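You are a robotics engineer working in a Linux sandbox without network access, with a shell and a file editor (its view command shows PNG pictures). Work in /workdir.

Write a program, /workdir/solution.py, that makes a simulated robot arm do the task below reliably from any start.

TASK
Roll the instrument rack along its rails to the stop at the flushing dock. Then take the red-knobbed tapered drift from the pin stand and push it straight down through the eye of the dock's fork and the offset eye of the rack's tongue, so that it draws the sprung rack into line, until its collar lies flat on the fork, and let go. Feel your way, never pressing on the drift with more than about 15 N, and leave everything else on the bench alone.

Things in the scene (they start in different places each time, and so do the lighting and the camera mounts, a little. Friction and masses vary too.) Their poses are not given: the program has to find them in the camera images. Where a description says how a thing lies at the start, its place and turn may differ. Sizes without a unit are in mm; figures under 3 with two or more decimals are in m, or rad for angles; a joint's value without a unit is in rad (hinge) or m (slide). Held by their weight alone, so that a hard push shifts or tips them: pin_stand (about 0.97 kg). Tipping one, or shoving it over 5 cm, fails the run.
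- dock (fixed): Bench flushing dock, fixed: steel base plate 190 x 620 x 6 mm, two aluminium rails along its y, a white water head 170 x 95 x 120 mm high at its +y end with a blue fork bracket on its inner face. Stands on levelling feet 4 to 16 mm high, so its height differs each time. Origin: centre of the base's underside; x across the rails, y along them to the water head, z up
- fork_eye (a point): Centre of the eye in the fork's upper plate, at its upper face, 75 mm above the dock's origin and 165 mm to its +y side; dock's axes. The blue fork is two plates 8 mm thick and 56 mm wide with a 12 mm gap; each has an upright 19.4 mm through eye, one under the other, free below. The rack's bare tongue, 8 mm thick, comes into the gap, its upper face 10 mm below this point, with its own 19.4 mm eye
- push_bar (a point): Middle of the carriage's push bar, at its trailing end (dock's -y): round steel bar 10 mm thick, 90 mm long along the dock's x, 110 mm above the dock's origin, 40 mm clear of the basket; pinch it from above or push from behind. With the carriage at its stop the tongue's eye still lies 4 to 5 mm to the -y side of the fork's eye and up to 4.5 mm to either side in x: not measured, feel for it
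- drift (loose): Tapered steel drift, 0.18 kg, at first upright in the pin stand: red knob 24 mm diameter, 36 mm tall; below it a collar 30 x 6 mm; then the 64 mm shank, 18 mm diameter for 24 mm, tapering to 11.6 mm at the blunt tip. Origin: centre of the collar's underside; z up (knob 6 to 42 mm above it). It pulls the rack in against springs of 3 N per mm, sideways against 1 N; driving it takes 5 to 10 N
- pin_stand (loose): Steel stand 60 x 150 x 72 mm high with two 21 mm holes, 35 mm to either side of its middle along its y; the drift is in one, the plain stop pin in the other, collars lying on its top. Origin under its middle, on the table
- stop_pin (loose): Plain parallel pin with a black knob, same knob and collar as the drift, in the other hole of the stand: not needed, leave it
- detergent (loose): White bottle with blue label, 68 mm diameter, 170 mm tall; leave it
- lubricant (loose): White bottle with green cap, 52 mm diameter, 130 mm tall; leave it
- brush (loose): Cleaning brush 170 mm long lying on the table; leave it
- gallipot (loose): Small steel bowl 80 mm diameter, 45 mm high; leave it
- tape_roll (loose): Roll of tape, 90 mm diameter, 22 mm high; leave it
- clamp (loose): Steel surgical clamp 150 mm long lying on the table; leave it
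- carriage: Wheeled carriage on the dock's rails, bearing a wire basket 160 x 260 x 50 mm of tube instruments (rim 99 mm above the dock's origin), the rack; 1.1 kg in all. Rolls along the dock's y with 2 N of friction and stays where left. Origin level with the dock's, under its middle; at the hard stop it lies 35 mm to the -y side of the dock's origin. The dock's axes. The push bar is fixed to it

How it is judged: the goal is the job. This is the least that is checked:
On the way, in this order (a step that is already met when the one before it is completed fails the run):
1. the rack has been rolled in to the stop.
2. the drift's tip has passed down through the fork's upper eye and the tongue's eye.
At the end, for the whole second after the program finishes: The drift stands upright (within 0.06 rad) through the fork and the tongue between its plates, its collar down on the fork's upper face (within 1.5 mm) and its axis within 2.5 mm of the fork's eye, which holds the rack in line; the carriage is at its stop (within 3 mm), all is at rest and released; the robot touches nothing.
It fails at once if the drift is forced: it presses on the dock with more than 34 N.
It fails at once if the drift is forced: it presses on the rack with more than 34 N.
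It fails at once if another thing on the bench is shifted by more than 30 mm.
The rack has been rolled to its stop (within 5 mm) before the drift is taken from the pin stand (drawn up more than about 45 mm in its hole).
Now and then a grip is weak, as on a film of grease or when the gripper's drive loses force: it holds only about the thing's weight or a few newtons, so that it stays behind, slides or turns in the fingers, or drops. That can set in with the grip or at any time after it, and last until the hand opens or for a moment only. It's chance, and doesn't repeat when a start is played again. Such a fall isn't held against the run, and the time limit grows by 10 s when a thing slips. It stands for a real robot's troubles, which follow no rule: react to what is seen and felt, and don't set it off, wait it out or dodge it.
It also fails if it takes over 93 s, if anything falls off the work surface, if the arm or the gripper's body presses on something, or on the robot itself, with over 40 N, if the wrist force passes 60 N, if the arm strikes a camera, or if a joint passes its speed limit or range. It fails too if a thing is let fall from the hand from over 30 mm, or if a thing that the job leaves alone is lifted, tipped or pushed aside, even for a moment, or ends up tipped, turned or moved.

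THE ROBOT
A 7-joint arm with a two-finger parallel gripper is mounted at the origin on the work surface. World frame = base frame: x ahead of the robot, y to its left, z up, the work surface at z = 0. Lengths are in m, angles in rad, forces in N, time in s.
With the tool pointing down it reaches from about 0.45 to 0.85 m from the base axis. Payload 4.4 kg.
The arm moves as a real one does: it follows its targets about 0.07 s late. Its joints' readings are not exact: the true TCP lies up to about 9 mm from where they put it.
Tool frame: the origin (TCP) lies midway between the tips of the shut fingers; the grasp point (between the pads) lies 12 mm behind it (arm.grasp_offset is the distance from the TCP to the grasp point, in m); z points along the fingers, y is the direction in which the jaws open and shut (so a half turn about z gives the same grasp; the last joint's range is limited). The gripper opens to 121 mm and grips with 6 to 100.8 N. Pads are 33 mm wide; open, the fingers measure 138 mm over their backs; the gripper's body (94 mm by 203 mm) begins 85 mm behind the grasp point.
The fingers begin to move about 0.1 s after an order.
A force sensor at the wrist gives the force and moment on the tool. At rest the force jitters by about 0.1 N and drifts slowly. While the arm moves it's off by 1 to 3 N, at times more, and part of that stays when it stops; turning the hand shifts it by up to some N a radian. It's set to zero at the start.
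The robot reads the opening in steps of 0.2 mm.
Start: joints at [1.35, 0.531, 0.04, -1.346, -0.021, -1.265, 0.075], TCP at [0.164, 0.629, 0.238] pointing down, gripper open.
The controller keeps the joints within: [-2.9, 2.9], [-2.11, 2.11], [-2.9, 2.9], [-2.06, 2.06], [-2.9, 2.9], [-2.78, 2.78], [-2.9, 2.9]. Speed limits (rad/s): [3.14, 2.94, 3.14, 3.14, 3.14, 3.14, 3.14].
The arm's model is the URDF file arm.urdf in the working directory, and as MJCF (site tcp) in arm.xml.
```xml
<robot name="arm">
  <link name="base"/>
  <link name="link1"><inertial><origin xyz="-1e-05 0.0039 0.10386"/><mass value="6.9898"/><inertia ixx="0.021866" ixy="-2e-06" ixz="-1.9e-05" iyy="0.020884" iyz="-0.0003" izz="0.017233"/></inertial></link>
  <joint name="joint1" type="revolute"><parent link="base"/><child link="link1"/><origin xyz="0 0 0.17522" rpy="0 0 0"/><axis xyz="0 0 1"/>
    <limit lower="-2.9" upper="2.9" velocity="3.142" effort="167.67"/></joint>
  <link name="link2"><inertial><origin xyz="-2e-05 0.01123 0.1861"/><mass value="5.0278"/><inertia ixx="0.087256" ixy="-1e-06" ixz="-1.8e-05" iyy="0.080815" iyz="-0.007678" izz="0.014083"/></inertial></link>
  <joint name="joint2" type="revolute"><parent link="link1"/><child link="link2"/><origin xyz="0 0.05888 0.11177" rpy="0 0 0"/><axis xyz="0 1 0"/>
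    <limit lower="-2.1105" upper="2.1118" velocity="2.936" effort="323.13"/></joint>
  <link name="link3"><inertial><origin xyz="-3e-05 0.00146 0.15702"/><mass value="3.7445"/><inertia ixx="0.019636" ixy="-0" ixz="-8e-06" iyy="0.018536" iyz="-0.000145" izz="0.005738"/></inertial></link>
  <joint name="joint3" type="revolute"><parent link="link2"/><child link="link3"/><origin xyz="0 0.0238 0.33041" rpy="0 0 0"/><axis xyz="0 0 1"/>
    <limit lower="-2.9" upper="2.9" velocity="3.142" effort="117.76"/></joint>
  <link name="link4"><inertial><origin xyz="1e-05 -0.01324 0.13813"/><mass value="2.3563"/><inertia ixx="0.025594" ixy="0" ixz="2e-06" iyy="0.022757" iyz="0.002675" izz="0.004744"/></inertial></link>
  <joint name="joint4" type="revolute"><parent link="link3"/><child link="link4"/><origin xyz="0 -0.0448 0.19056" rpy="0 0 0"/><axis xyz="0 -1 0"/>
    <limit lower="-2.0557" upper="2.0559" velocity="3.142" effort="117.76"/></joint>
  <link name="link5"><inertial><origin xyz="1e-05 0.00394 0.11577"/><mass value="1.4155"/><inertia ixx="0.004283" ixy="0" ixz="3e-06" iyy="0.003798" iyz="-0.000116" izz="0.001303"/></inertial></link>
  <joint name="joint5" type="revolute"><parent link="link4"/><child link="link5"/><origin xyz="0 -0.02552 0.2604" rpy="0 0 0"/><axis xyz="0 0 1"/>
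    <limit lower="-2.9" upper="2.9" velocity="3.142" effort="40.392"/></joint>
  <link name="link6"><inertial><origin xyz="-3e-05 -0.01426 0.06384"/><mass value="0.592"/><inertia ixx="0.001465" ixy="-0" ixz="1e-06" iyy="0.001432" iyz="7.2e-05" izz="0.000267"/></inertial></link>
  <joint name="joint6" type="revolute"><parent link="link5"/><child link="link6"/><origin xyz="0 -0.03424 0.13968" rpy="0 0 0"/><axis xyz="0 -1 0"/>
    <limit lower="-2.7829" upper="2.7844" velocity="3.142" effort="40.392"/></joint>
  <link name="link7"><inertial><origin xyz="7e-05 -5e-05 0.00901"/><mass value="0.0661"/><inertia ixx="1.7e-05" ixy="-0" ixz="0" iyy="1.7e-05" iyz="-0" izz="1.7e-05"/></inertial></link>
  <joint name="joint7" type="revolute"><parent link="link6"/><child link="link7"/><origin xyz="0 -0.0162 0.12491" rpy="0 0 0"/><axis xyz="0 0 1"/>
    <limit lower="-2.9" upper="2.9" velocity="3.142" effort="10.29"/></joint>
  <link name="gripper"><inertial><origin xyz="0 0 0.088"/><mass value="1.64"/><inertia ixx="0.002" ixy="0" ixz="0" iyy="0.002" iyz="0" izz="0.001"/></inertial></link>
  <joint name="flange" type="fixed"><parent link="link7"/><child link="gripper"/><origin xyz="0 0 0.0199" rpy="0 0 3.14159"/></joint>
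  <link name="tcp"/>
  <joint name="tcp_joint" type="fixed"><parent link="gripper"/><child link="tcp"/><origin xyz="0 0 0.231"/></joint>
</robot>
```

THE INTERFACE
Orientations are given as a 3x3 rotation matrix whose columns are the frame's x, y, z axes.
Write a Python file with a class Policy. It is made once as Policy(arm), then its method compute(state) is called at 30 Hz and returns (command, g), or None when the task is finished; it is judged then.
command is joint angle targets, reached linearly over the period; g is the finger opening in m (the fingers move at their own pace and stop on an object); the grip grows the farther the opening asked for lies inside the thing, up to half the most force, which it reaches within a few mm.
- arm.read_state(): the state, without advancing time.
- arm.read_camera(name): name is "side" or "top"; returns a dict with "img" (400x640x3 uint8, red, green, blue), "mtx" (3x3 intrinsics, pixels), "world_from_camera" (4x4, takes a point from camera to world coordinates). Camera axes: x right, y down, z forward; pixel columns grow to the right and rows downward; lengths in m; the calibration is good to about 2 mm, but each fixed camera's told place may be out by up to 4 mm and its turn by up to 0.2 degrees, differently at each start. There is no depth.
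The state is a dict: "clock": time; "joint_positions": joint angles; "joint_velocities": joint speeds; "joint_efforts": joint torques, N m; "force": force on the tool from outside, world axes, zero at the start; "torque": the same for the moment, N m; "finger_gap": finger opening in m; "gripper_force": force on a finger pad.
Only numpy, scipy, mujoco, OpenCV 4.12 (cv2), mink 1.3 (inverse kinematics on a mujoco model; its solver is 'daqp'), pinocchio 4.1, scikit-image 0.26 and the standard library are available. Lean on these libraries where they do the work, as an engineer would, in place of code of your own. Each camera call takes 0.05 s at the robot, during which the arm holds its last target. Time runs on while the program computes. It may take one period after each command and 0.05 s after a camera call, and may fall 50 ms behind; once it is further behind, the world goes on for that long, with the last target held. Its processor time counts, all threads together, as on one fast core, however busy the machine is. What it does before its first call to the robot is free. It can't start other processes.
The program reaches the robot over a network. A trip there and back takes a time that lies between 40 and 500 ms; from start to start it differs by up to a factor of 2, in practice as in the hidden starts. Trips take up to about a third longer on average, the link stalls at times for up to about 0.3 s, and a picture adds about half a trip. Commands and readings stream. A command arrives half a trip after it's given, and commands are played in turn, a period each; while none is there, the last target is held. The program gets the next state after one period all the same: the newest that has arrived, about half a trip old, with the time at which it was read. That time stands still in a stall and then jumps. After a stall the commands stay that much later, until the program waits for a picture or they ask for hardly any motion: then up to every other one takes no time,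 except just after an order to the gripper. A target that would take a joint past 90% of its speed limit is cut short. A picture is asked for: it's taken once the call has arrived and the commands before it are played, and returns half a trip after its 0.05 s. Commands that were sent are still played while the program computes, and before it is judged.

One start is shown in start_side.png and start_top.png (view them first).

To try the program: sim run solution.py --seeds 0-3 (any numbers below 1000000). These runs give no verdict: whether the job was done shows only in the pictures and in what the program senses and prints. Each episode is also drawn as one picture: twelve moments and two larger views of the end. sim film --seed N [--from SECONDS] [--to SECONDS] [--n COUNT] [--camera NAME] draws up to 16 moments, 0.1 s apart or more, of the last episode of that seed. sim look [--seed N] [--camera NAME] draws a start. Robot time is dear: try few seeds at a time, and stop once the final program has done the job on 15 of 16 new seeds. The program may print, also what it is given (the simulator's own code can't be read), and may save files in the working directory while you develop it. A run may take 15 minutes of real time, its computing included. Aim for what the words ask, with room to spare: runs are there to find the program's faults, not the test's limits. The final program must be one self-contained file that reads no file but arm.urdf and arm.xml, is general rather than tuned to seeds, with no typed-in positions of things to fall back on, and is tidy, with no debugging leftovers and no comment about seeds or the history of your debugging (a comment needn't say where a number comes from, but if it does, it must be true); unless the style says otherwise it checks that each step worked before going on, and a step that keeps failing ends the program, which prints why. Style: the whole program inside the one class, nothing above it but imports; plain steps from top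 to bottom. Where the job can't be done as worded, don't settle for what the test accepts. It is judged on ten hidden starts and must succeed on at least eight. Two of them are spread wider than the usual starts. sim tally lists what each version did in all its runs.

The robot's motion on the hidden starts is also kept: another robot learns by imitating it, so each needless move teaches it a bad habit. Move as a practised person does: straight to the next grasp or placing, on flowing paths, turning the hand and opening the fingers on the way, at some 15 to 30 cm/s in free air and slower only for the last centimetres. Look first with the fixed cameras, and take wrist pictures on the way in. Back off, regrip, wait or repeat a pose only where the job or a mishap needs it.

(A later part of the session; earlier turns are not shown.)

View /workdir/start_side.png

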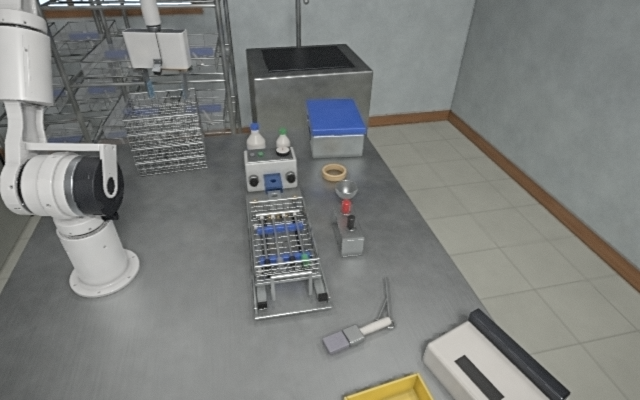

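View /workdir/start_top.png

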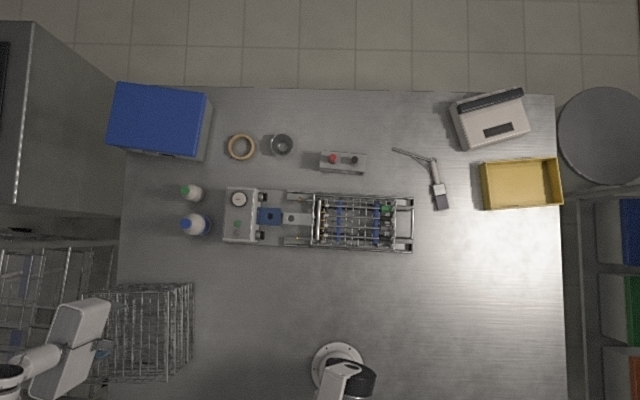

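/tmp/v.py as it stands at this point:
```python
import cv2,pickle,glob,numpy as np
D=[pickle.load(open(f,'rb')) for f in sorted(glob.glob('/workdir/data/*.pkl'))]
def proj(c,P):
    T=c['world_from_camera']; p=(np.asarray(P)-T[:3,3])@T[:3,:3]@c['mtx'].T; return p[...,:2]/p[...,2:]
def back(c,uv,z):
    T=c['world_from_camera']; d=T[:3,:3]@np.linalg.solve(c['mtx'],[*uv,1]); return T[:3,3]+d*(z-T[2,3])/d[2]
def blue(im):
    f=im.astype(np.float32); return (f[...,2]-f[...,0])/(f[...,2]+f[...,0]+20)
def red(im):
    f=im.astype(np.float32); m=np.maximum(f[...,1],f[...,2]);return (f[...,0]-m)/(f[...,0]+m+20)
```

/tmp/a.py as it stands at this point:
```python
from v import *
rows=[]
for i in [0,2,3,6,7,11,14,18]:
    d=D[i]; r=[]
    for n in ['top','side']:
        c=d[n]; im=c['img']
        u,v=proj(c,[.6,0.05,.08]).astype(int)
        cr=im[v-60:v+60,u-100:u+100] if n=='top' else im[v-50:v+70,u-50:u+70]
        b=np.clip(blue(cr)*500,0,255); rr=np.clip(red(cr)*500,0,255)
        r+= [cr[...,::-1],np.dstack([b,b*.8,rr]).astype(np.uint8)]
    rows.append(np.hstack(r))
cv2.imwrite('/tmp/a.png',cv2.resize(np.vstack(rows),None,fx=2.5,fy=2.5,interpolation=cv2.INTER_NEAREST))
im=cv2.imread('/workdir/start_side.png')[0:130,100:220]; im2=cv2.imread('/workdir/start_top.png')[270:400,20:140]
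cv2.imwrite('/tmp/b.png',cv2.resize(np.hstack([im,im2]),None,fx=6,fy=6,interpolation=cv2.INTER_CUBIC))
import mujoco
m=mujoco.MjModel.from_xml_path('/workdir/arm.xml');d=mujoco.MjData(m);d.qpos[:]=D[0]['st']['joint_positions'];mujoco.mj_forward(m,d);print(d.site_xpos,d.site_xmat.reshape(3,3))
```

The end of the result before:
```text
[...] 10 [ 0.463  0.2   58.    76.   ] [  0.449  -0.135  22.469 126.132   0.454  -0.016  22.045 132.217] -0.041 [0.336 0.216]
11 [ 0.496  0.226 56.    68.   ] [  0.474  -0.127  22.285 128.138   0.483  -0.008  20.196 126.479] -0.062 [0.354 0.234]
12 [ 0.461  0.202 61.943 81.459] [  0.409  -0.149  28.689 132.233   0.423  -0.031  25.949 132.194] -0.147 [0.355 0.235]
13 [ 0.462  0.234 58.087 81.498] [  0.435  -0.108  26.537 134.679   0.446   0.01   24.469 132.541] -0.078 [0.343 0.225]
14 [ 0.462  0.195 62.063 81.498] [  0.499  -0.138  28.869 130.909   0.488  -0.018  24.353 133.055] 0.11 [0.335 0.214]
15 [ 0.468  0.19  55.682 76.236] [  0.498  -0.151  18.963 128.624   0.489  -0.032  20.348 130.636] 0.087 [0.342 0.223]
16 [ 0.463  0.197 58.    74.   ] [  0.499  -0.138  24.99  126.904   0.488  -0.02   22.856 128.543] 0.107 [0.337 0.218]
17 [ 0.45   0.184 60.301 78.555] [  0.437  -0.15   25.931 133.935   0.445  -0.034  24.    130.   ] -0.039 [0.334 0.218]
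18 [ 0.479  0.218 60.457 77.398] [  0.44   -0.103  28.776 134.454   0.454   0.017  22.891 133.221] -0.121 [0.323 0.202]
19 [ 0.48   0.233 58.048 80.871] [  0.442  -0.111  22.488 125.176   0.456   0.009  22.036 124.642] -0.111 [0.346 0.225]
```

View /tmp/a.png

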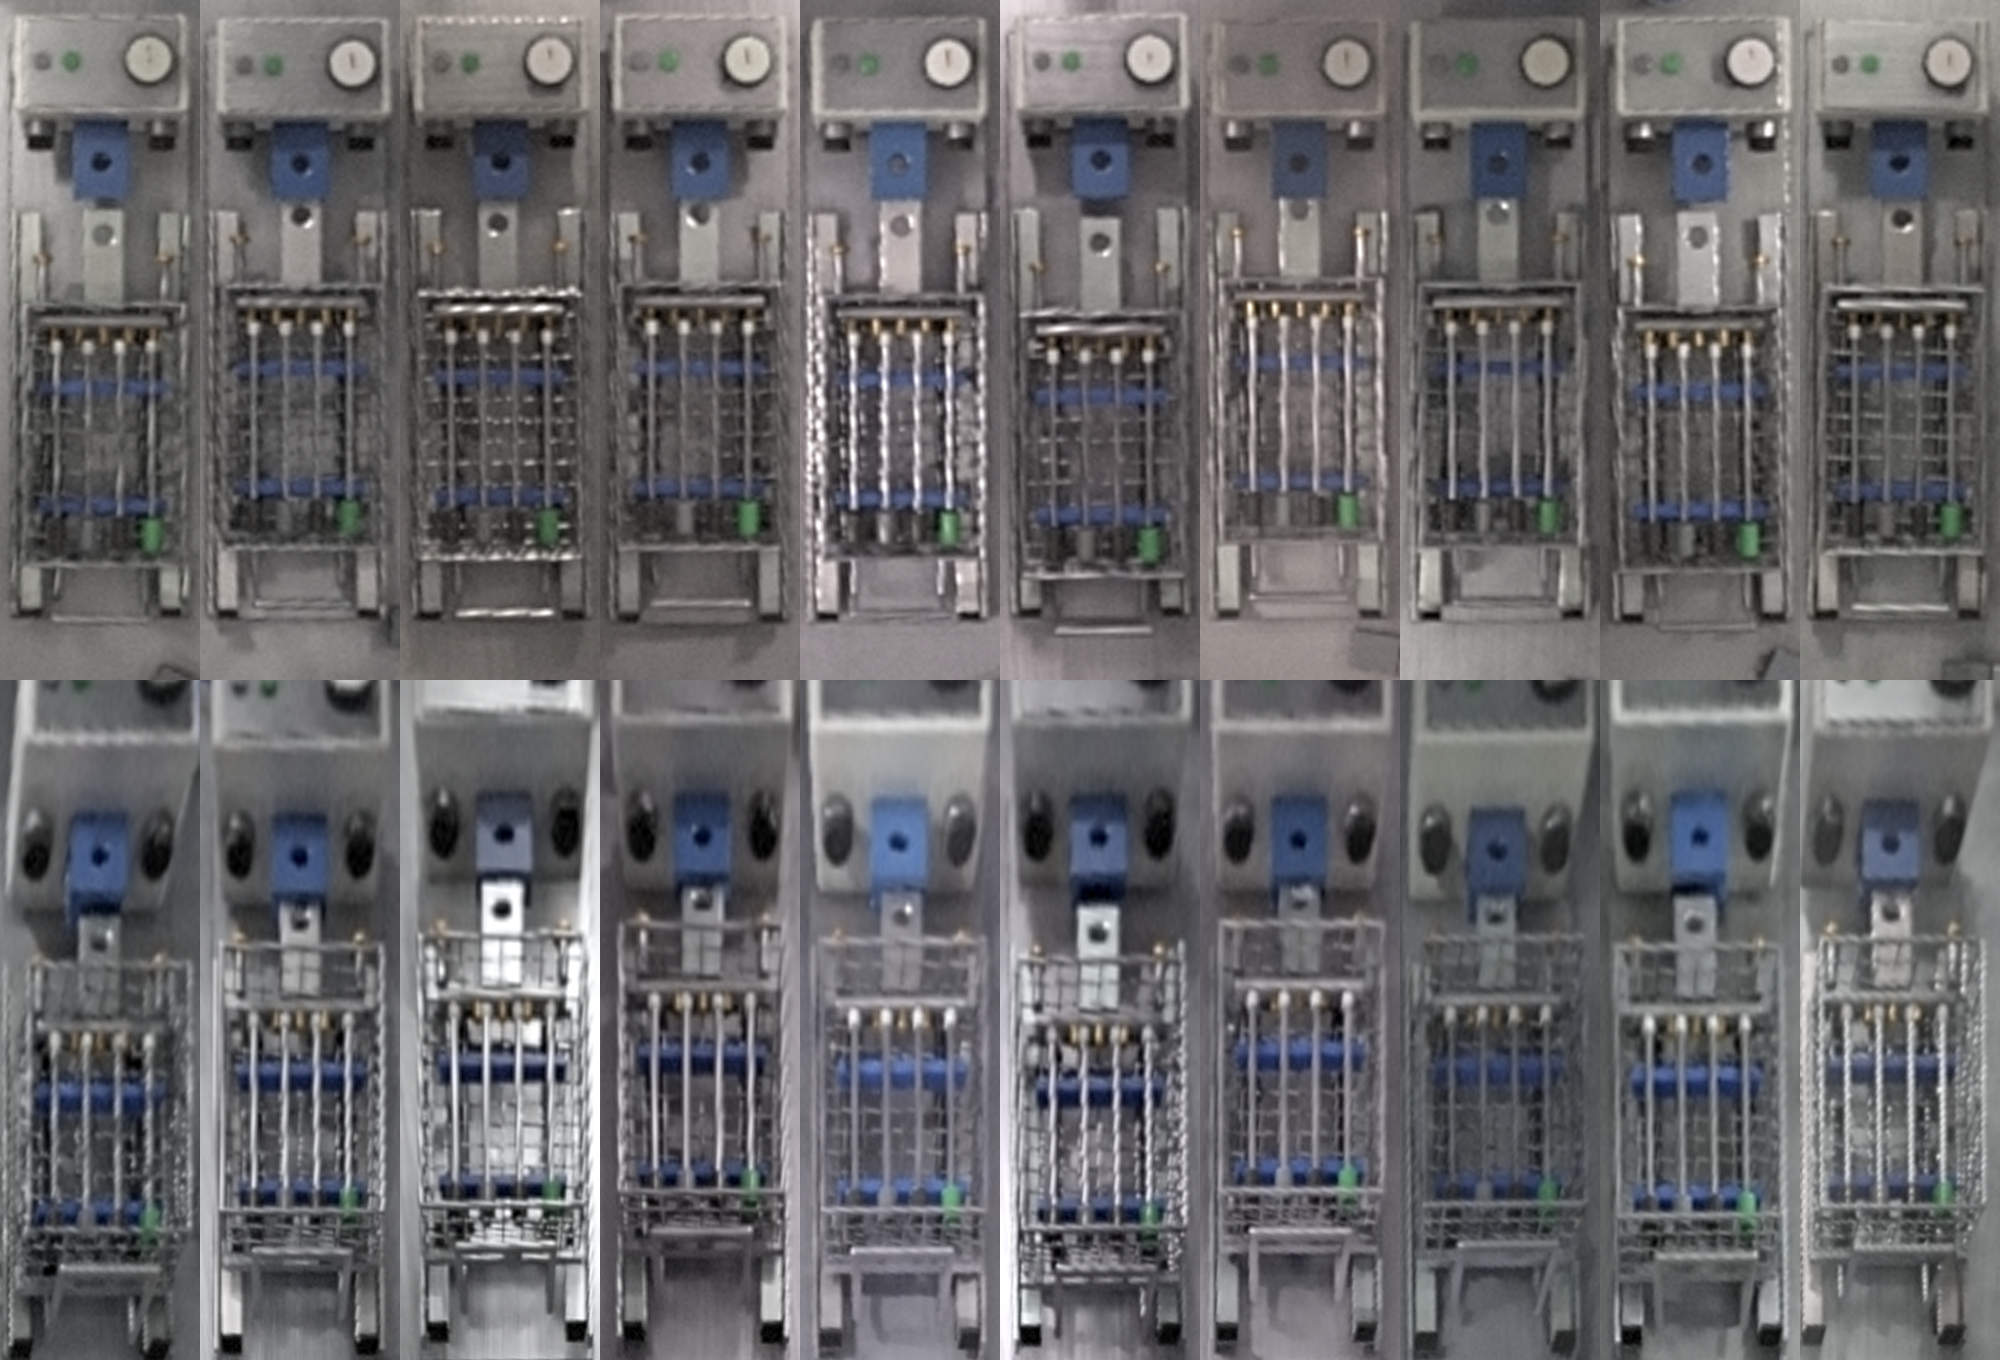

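```bash
cd /tmp; cat > a.py <<'E'
from v import *
from scipy import ndimage as ni
np.set_printoptions(precision=1,suppress=True,linewidth=200)
def tri(obs):
    A=0;b=0
    for c,P in obs:
        o=c['world_from_camera'][:3,3]; d=(P-o)/np.linalg.norm(P-o); M=np.eye(3)-np.outer(d,d); A=A+M;b=b+M@o
    return np.linalg.solve(A,b)
def spot(c,img,O,yaw,rad,reach,step=.0005,ring=.004):
    n=int((reach+rad+ring)/step); g=np.arange(-n,n+1)*step
    p=rect(c,img,O,yaw,g,g)
    k=int((rad+ring)/step); r=np.hypot(*np.mgrid[-k:k+1,-k:k+1])*step
    t=np.where(r<rad,-1/(r<rad).sum(),((r>=rad)&(r<rad+ring))/((r>=rad)&(r<rad+ring)).sum()).astype(np.float32)
    s=cv2.matchTemplate(p,t,cv2.TM_CCORR); _,mx,_,(u,v)=cv2.minMaxLoc(s)
    ex=np.array([np.cos(yaw),np.sin(yaw),0]); ey=np.array([-ex[1],ex[0],0])
    return O+g[u+k]*ex+g[v+k]*ey,mx
T=[];S=[];AV=[];AR=[]
for i,d in enumerate(D):
    top,side=d['top'],d['side']
    o=coarse(top)
    st=o[(o[:,3]>100)&(o[:,2]<35)]; st=st[np.argsort(st[:,1])]
    f=o[(o[:,2]>45)&(o[:,2]<75)&(o[:,3]<100)]; f=f[np.argmin(np.linalg.norm(f[:,:2]-st[-1,:2],axis=1))]
    v=f[:2]-st[0,:2]; yaw=np.arctan2(-v[0],v[1]); O=np.array([*f[:2],.085])
    R=np.array([[np.cos(yaw),-np.sin(yaw),0],[np.sin(yaw),np.cos(yaw),0],[0,0,1]])
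    B=lambda c:np.log(c['img'][...,2].astype(np.float32)+10)
    e,s1=spot(top,B(top),O,yaw,.0097,.008)
    g=np.arange(-.05,.0501,.001)
    b=rect(top,blue(top['img']),e,yaw,g,np.arange(-.06,.0601,.001)); b-=np.median(b[:,[0,-1]]); w=np.clip(b/np.percentile(b,85)*2.5-.75,0,1)
    w[45:75,35:65]=1
    cy,cx=ni.center_of_mass(w)
    e2,s2=spot(side,B(side),e,yaw,.0097,.022)
    E=tri([(top,e),(side,e2)])
    Lg=np.log(top['img'].astype(np.float32).mean(2)+10)
    ends=[spot(top,Lg,e+R@[x,-.465,-.05],yaw,.01,.012) for x in (-.068,.068)]
    m=(ends[0][0]+ends[1][0])/2; v=e-m; yaw2=np.arctan2(-v[0],v[1])
    R=np.array([[np.cos(yaw2),-np.sin(yaw2),0],[np.sin(yaw2),np.cos(yaw2),0],[0,0,1]])
    xs=np.arange(-.09,.0901,.001); ys=np.arange(-.4,-.17,.001)
    b=rect(top,blue(top['img']),e-[0,0,.005],yaw2,xs,ys); b-=np.median(b); w=np.clip(b-.04,0,.08)
    sx=(w.sum(0)@xs)/w.sum(); sy=w.sum(1)@ys/w.sum()
    te,s3=spot(top,Lg,e+R@[0,sy+.216,-.01],yaw2,.0097,.008)
    print(i,'hole-outline',np.array([cx-50,cy-60]),round(s1,2),round(s2,2),'z',round(E[2]*1e3,1),'dx',round((e2-e)[0]*1e3,1),'ends',(ends[0][0]-e)@R*1e3,(ends[1][0]-e)@R*1e3,'strip',np.array([sx,sy])*1e3,'tongue',(te-e)@R*1e3,round(s3,2))
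    g=np.arange(-.05,.05,.0005)
    for L,c,p in((T,top,e),(S,side,e2)):
        im=rect(c,c['img'],p,yaw2,g,-g); cv2.circle(im,(100,100),19,(255,255,0)); L.append(im)
cv2.imwrite('a.png',np.vstack([np.hstack(T[:10]),np.hstack(S[:10]),np.hstack(T[10:]),np.hstack(S[10:])])[...,::-1])
E
python a.py
```

View /tmp/a.png

```text
0 hole-outline [0.2 1.9] 0.53 0.48 z 74.8 dx 0.3 ends [ -72.2 -462.2  -50. ] [  72.2 -462.8  -50. ] strip [   0.8 -287. ] tongue [  2.5 -71.5 -10. ] 0.28
1 hole-outline [0.2 3. ] 0.5 0.56 z 75.4 dx -2.8 ends [ -73.3 -464.3  -50. ] [  73.3 -463.7  -50. ] strip [   0.1 -266.6] tongue [  0.5 -51.1 -10. ] 0.64
2 hole-outline [0.2 0.3] 0.53 0.81 z 90.1 dx 4.3 ends [ -74.8 -467.1  -50. ] [  74.8 -467.4  -50. ] strip [  -1.2 -274.3] tongue [ -2.5 -60.8 -10. ] 0.56
3 hole-outline [-0.8  2.4] 0.44 0.53 z 88.6 dx 3.0 ends [ -74.7 -466.7  -50. ] [  74.7 -467.8  -50. ] strip [   0.2 -269. ] tongue [ -0.5 -51.  -10. ] 0.44
4 hole-outline [2.2 1.3] 0.16 0.38 z 83.9 dx 0.8 ends [ -74.2 -467.5  -50. ] [  74.2 -468.   -50. ] strip [   2.  -284.5] tongue [  2.5 -64.  -10. ] 0.3
5 hole-outline [-0.2 -0.1] 0.46 0.58 z 86.9 dx -2.3 ends [ -73.7 -464.4  -50. ] [  73.7 -465.1  -50. ] strip [  -1.7 -298.2] tongue [ -1.5 -81.7 -10. ] 0.51
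6 hole-outline [0.8 3.3] 0.27 0.46 z 87.2 dx -0.9 ends [ -73.5 -464.3  -50. ] [  73.5 -463.7  -50. ] strip [  -0.5 -262.6] tongue [  0.5 -47.6 -10. ] 0.24
7 hole-outline [1.4 4. ] 0.25 0.33 z 79.5 dx 0.0 ends [ -73.5 -461.1  -50. ] [  73.5 -462.   -50. ] strip [  -3.1 -266.6] tongue [ -1.5 -50.1 -10. ] 0.25
8 hole-outline [-3.   2.8] 0.36 0.38 z 89.6 dx -1.9 ends [ -74.3 -466.8  -50. ] [  74.3 -466.7  -50. ] strip [  -4.1 -294.2] tongue [ -4.5 -72.7 -10. ] 0.34
9 hole-outline [0.1 2. ] 0.5 0.38 z 82.9 dx -8.4 ends [ -74. -466.  -50.] [  74.  -464.5  -50. ] strip [   1.1 -270.8] tongue [  3.  -54.8 -10. ] 0.63
10 hole-outline [0.4 1.6] 0.36 0.32 z 88.7 dx 2.7 ends [ -74.7 -464.9  -50. ] [  74.7 -465.6  -50. ] strip [   0.3 -274.7] tongue [ -3.5 -60.2 -10. ] 0.32
11 hole-outline [-0.  -1.8] 0.35 0.64 z 83.9 dx -5.6 ends [ -74.  -466.3  -50. ] [  74.  -466.7  -50. ] strip [   2.6 -297.9] tongue [  0.5 -80.9 -10. ] 0.35
12 hole-outline [2.8 2.5] 0.22 0.28 z 88.0 dx 5.1 ends [ -72.3 -464.4  -50. ] [  72.3 -464.3  -50. ] strip [  -2.8 -295.9] tongue [ -5.  -77.9 -10. ] 0.11
13 hole-outline [-1.2  3.2] 0.38 0.31 z 80.2 dx -2.0 ends [ -73.8 -457.4  -50. ] [  73.8 -458.7  -50. ] strip [   2.3 -284.6] tongue [  2.  -70.1 -10. ] 0.34
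14 hole-outline [-0.3  5.3] 0.24 0.45 z 83.6 dx 0.2 ends [ -74.5 -462.3  -50. ] [  74.5 -463.2  -50. ] strip [   2.9 -274.4] tongue [  4.5 -58.4 -10. ] 0.22
15 hole-outline [-1.5  4. ] 0.41 0.41 z 77.6 dx 0.4 ends [ -73.5 -460.2  -50. ] [  73.5 -459.9  -50. ] strip [   1.8 -277.7] tongue [ -0.  -67.2 -10. ] 0.25
16 hole-outline [ 0.1 -0.7] 0.33 0.65 z 80.8 dx 4.2 ends [ -76.2 -464.6  -50. ] [  76.2 -463.9  -50. ] strip [   3.9 -281.9] tongue [  3.5 -65.4 -10. ] 0.54
17 hole-outline [0.3 4.1] 0.47 0.41 z 79.2 dx 3.7 ends [ -73.3 -458.2  -50. ] [  73.3 -459.3  -50. ] strip [   3.4 -270.8] tongue [  3.5 -59.8 -10. ] 0.51
18 hole-outline [1.6 4. ] 0.23 0.41 z 85.0 dx -0.5 ends [ -74. -461.  -50.] [  74. -461.  -50.] strip [  -1.1 -264.3] tongue [  1.  -47.3 -10. ] 0.32
19 hole-outline [-0.5  3.1] 0.41 0.35 z 80.7 dx -1.2 ends [ -73.  -458.7  -50. ] [  73.  -458.4  -50. ] strip [   2.3 -281.8] tongue [  3.  -70.8 -10. ] 0.48
```

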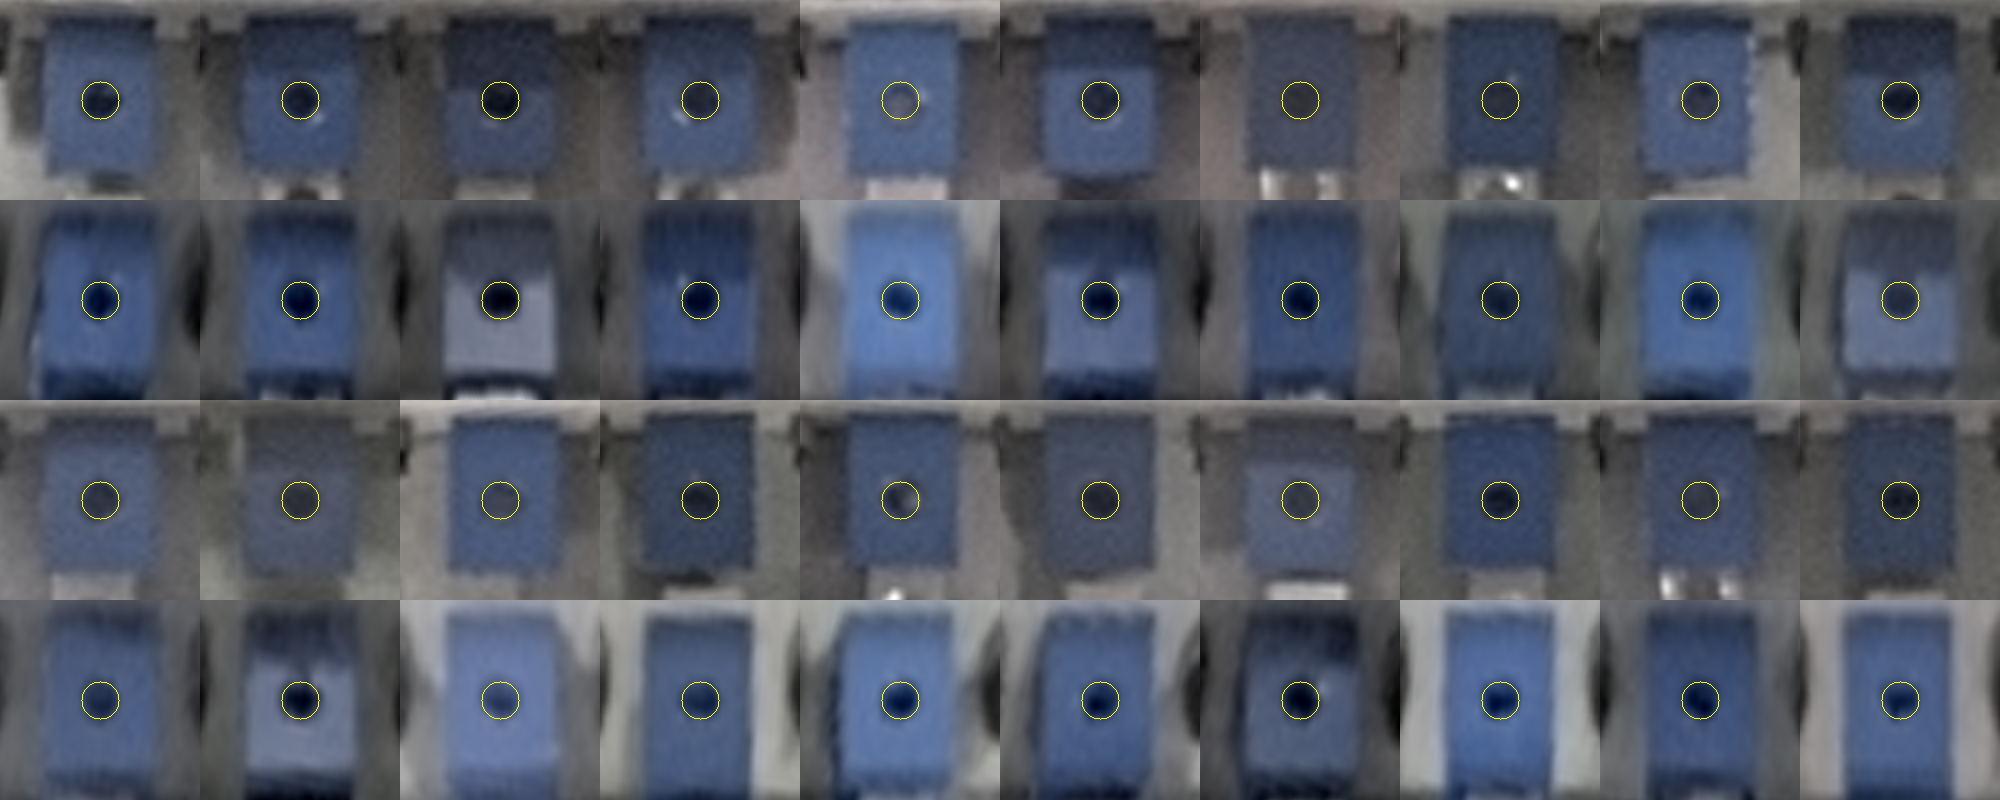

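```bash
cd /workdir; mkdir -p dev logs; cat > dev/proto.py <<'E'
import cv2, mink, mujoco, pickle, time
import numpy as np
from scipy import ndimage
from scipy.interpolate import BSpline

class Policy:
    DT=1/30
    UP=np.array([0,0,1.])
    def __init__(self, arm):
        self.arm=arm
        self.model=mujoco.MjModel.from_xml_path('arm.xml'); self.data=mujoco.MjData(self.model)
        self.config=mink.Configuration(self.model)
        self.reach=mink.FrameTask('tcp','site',position_cost=1.,orientation_cost=.5,lm_damping=1e-3)
        self.posture=mink.PostureTask(self.model,cost=[0,0,.01,0,0,0,0])
        self.limits=[mink.ConfigurationLimit(self.model,min_distance_from_limits=.02)]
        self.steps=self.job(); self.log=[]; self.pics=[]; self.tag=''; self.clock=-1; self.stale=0; self.info={}
    def compute(self,state):
        self.state=state
        self.stale=self.stale+1 if state['clock']==self.clock else 0
        self.clock=state['clock']
        self.data.qpos[:]=state['joint_positions']; mujoco.mj_kinematics(self.model,self.data)
        self.tcp=self.data.site_xpos[0].copy(); self.force=np.array(state['force'])
        try: next(self.steps)
        except StopIteration:
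            pickle.dump((self.log,self.pics,self.info),open(f'/workdir/logs/{time.time():.0f}.pkl','wb')); return None
        self.log.append((self.tag,self.clock,self.goal.copy(),self.tcp,self.force,state['torque'],self.gap,state['finger_gap'],state['gripper_force'],state['joint_positions']))
        c,s=np.cos(self.yaw),np.sin(self.yaw)
        self.reach.set_target(mink.SE3.from_rotation_and_translation(mink.SO3.from_matrix(np.array([[-s,c,0],[c,s,0],[0,0,-1.]])),self.goal))
        for _ in range(2):
            self.config.integrate_inplace(mink.solve_ik(self.config,[self.reach,self.posture],self.DT,'daqp',damping=1e-6,limits=self.limits),self.DT)
        return self.config.q.copy(),self.gap
    def cam(self,n):
        c=self.arm.read_camera(n); self.pics.append((self.tag,n,c,self.tcp)); return c
    def job(self):
        q=np.array(self.state['joint_positions']); self.config.update(q); self.posture.set_target(q)
        self.goal=self.tcp.copy(); R=self.data.site_xmat[0].reshape(3,3); self.yaw=np.arctan2(R[1,1],R[0,1]); self.gap=self.state['finger_gap']
        top,side=self.cam('top'),self.cam('side')
        eye,yaw,travel,off,knob=self.survey(top,side)
        print(eye,yaw,travel,off,knob); self.info=dict(eye=eye,yaw=yaw,knob=knob,travel=travel,off=off)
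        across,along,up=self.axes(yaw).T
        stop=eye-along*(.375+.005+.0165)+up*.015
        behind=stop-along*(travel+.025)
        self.tag='fly'
        yield from self.travel([eye+along*.25+up*.18+across*.0,eye-along*.2+up*.18+across*.05,behind+up*.12-along*.03,behind-along*.03,behind+along*.01,stop-along*.02],yaw=yaw,gap=0.002,end=.015,slow=(.1,.08))
        self.tag='push'
        f0=self.force
        while (f0-self.force)@along<7 and (self.goal-stop)@along<.02:
            if self.stale<2: self.goal=self.goal+along*.012*self.DT
            yield
        print('stop',(self.tcp-stop)@along)
        self.tag='pushhold'
        yield from self.wait(.4)
        cam=side['world_from_camera'][:3,3]
        face=lambda p:np.arctan2(cam[0]-p[0],p[1]-cam[1])
        self.tag='tostand'
        g=np.array([*knob[:2],.09]); b=self.goal-along*.012
        yield from self.travel([b,b+up*.09,g+up*.1,g+up*.04],yaw=face(knob),gap=.06)
        yield from self.wait(.2)
        self.cam('side');self.cam('top')
        yield from self.travel([g],speed=.08)
        yield from self.wait(.3)
        self.cam('side')
        self.tag='close'
        f0=self.force; jaw=self.axes(self.yaw)[:,0]
        while self.gap>.016:
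            self.gap-=.012*self.DT if self.gap<.045 else .002
            f=(self.force-f0)@jaw
            self.goal=self.goal+jaw*np.clip(f-np.clip(f,-.4,.4),-3,3)*.004*self.DT
            yield
        yield from self.wait(.3)
        print('centred',(self.goal-g)@jaw)
        self.cam('side')
        held=self.goal-np.array([*knob[:2],.008])
        self.tag='lift'
        yield from self.travel([self.goal+up*.07],speed=.06)
        yield from self.wait(.3)
        self.cam('side')
        self.tag='carry'
        over=eye+held
        yield from self.travel([self.goal+up*.07,over+up*.07,over+up*.012],yaw=face(eye))
        yield from self.wait(.3)
        self.cam('side');self.cam('top')
        self.tag='down'; f0=self.force
        while (self.force-f0)[2]<10 and (over-self.goal)[2]<.07:
            f=(self.force-f0)*[1,1,0]
            if self.stale<2: self.goal=self.goal-up*.008*self.DT+np.clip(f,-4,4)*.001*self.DT
            yield
        print('depth',(over-self.tcp)*1e3)
        self.tag='hold'
        yield from self.wait(.4)
        self.cam('side')
        if (over-self.goal)[2]>.03:
            self.gap=.05
            yield from self.wait(.6)
            yield from self.travel([self.goal+up*.08])
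            self.cam('side')
    def wait(self,t):
        for _ in range(round(t/self.DT)): yield
    def travel(self,via,yaw=None,gap=None,speed=.28,end=0.,slow=(0,1)):
        pts=np.array([self.goal,*via]); k=min(2,len(pts)-1)
        knots=np.r_[[0]*k,np.linspace(0,1,len(pts)-k+1),[1]*k]
        P=BSpline(knots,pts,k)(np.linspace(0,1,400))
        d=np.diff(P,axis=0); ds=np.linalg.norm(d,axis=1)+1e-9; s=np.r_[0,np.cumsum(ds)]
        bend=np.linalg.norm(np.diff(d/ds[:,None],axis=0),axis=1)/ds[1:]
        v=np.r_[0,np.minimum(speed,np.sqrt(.7/(bend+1e-6))),end]
        v=np.where(s[-1]-s<slow[0],np.minimum(v,slow[1]),v)
        for i in range(1,len(v)): v[i]=min(v[i],np.sqrt(v[i-1]**2+2*.6*ds[i-1]))
        for i in range(len(v)-2,-1,-1): v[i]=min(v[i],np.sqrt(v[i+1]**2+2*.5*ds[i]))
        t=np.r_[0,np.cumsum(2*ds/(v[1:]+v[:-1]))]
        y0,g0=self.yaw,self.gap
        for u in np.linspace(0,t[-1],int(t[-1]/self.DT)+2)[1:]:
            self.goal=np.array([np.interp(u,t,P[:,j]) for j in range(3)])
            w=min(1,u/t[-1]/.7); w=w*w*(3-2*w)
            if yaw is not None: self.yaw=y0+(yaw-y0)*w
            if gap is not None: self.gap=g0+(gap-g0)*w
            yield
    @staticmethod
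    def axes(yaw):
        c,s=np.cos(yaw),np.sin(yaw); return np.array([[c,-s,0],[s,c,0],[0,0,1.]])
    @staticmethod
    def project(c,P):
        T=c['world_from_camera']; p=(P-T[:3,3])@T[:3,:3]@c['mtx'].T; return p[...,:2]/p[...,2:]
    def rect(self,c,img,O,yaw,xs,ys):
        X,Y=np.meshgrid(xs,ys); R=self.axes(yaw)
        uv=self.project(c,O+X[...,None]*R[:,0]+Y[...,None]*R[:,1]).astype(np.float32)
        return cv2.remap(img,uv[...,0],uv[...,1],cv2.INTER_CUBIC)
    def spot(self,c,img,O,yaw,rad,reach,step=.0005,ring=.004):
        n=int((reach+rad+ring)/step); g=np.arange(-n,n+1)*step
        p=self.rect(c,img,O,yaw,g,g)
        k=int((rad+ring)/step); r=np.hypot(*np.mgrid[-k:k+1,-k:k+1])*step
        o=(r>=rad)&(r<rad+ring); t=np.where(r<rad,-1/(r<rad).sum(),o/o.sum()).astype(np.float32)
        u,v=cv2.minMaxLoc(cv2.matchTemplate(p,t,cv2.TM_CCORR))[3]
        return O+self.axes(yaw)@[g[u+k],g[v+k],0]
    def survey(self,top,side):
        f=top['img'].astype(np.float32); blue=(f[...,2]-f[...,0])/(f[...,2]+f[...,0]+20)
        xs=np.arange(.25,.95,.002); ys=np.arange(-.5,.6,.002)
        b=self.rect(top,blue,np.array([0,0,.085]),0,xs,ys); b-=np.median(b)
        m=cv2.morphologyEx((b>.09).astype(np.uint8),cv2.MORPH_CLOSE,np.ones((7,7))); o=[]
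        for k in cv2.findContours(m,cv2.RETR_EXTERNAL,cv2.CHAIN_APPROX_NONE)[0]:
            (u,v),s,a=cv2.minAreaRect(k); o.append((xs[0]+u*.002,ys[0]+v*.002,min(s)*2,max(s)*2))
        o=np.array(o)
        st=o[(o[:,3]>100)&(o[:,2]<35)]; st=st[np.argsort(st[:,1])]
        k=o[(o[:,2]>45)&(o[:,2]<75)&(o[:,3]<100)]; k=k[np.argmin(np.linalg.norm(k[:,:2]-st[-1,:2],axis=1))]
        v=k[:2]-st[0,:2]; yaw=np.arctan2(-v[0],v[1])
        B=lambda c:np.log(c['img'][...,2].astype(np.float32)+10)
        e=self.spot(top,B(top),np.array([*k[:2],.085]),yaw,.0097,.008)
        e2=self.spot(side,B(side),e,yaw,.0097,.022)
        travel=np.linalg.norm(st[:,:2].mean(0)-e[:2])-.22
        def cen(c,near=None):
            f=c['img'].astype(np.float32); r=f[...,0]-f[...,1]-2*np.maximum(f[...,1]-f[...,2],0)
            r=cv2.GaussianBlur(r,(0,0),1); r[:90]=0; r[:,:200]=0; r[:,450:]=0
            v,u=np.unravel_index(r.argmax(),r.shape); w=np.clip(r[v-10:v+11,u-10:u+11]-.4*r.max(),0,.3*r.max())
            return np.array(ndimage.center_of_mass(w))[::-1]+[u-10,v-10]
        def back(c,uv,z):
            T=c['world_from_camera']; d=T[:3,:3]@np.linalg.solve(c['mtx'],[*uv,1]); return T[:3,3]+d*(z-T[2,3])/d[2]
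        k1=back(top,cen(top),.1); k2=back(side,cen(side),.096)
        print('knob side-top',(k2-k1)*1e3,'eye side-top',(e2-e)*1e3)
        e2=e2-(k2-k1)*[1,1,0]; c=side['world_from_camera'][:3,3]; ct=top['world_from_camera'][:3,3]
        d2=(e2-c)/(e2-c)[2]; d1=(e-ct)/(e-ct)[2]; dz=(e-e2)[1]/(d2-d1)[1]
        return e+d1*dz+(k2-k1)*[.5,.4,0],yaw,travel,0,k1+(k2-k1)*[.5,.4,0]
E
time sim run dev/proto.py --seeds 0-1; ls pics logs
```

```text
seed 0: ran (22.74 s, 0.08 s of it while the program computed)
  peaks (forces smoothed over 0.04 s; joint_speed as a share of its limit): {'wrist_N': 14.43, 'joint_speed': 0.22}
  printed:
    knob side-top [-0.04629263  5.17561275 -4.        ] eye side-top [ -2.76650381 -12.7415249    0.        ]
    [0.5243092  0.18414338 0.07147243] -0.13703450735024286 0.04470842652369347 0 [ 0.71329676 -0.01171026  0.1       ]
    stop -0.010392284214430293
    centred 0.0006898238969397241
    depth [-0.55041526 -0.20210488  4.17888576]
seed 1: ran (28.8 s)
  peaks (forces smoothed over 0.04 s; joint_speed as a share of its limit): {'wrist_N': 14.56, 'joint_speed': 0.28}
  printed:
    knob side-top [ 1.19661004 -1.31076026 -4.        ] eye side-top [  0.33076058 -14.57362678   0.        ]
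    [0.42408342 0.27883653 0.07565859] 0.12577354468061858 0.06486435823420353 0 [0.61928938 0.10110805 0.1       ]
    stop -0.01256272026053964
    centred 0.0009724235956735186
    depth [-1.6475557   0.94300522 44.48651405]
seed 0 drawn, picture: /workdir/pics/film_22_0.png
seed 1 drawn, picture: /workdir/pics/film_22_1.png
2 run
logs:
1799218770.pkl
1799218791.pkl

pics:
film_22_0.png
film_22_1.png
look_1.png
look_2.png

real	1m41.681s
user	0m0.058s
sys	0m0.011s
```

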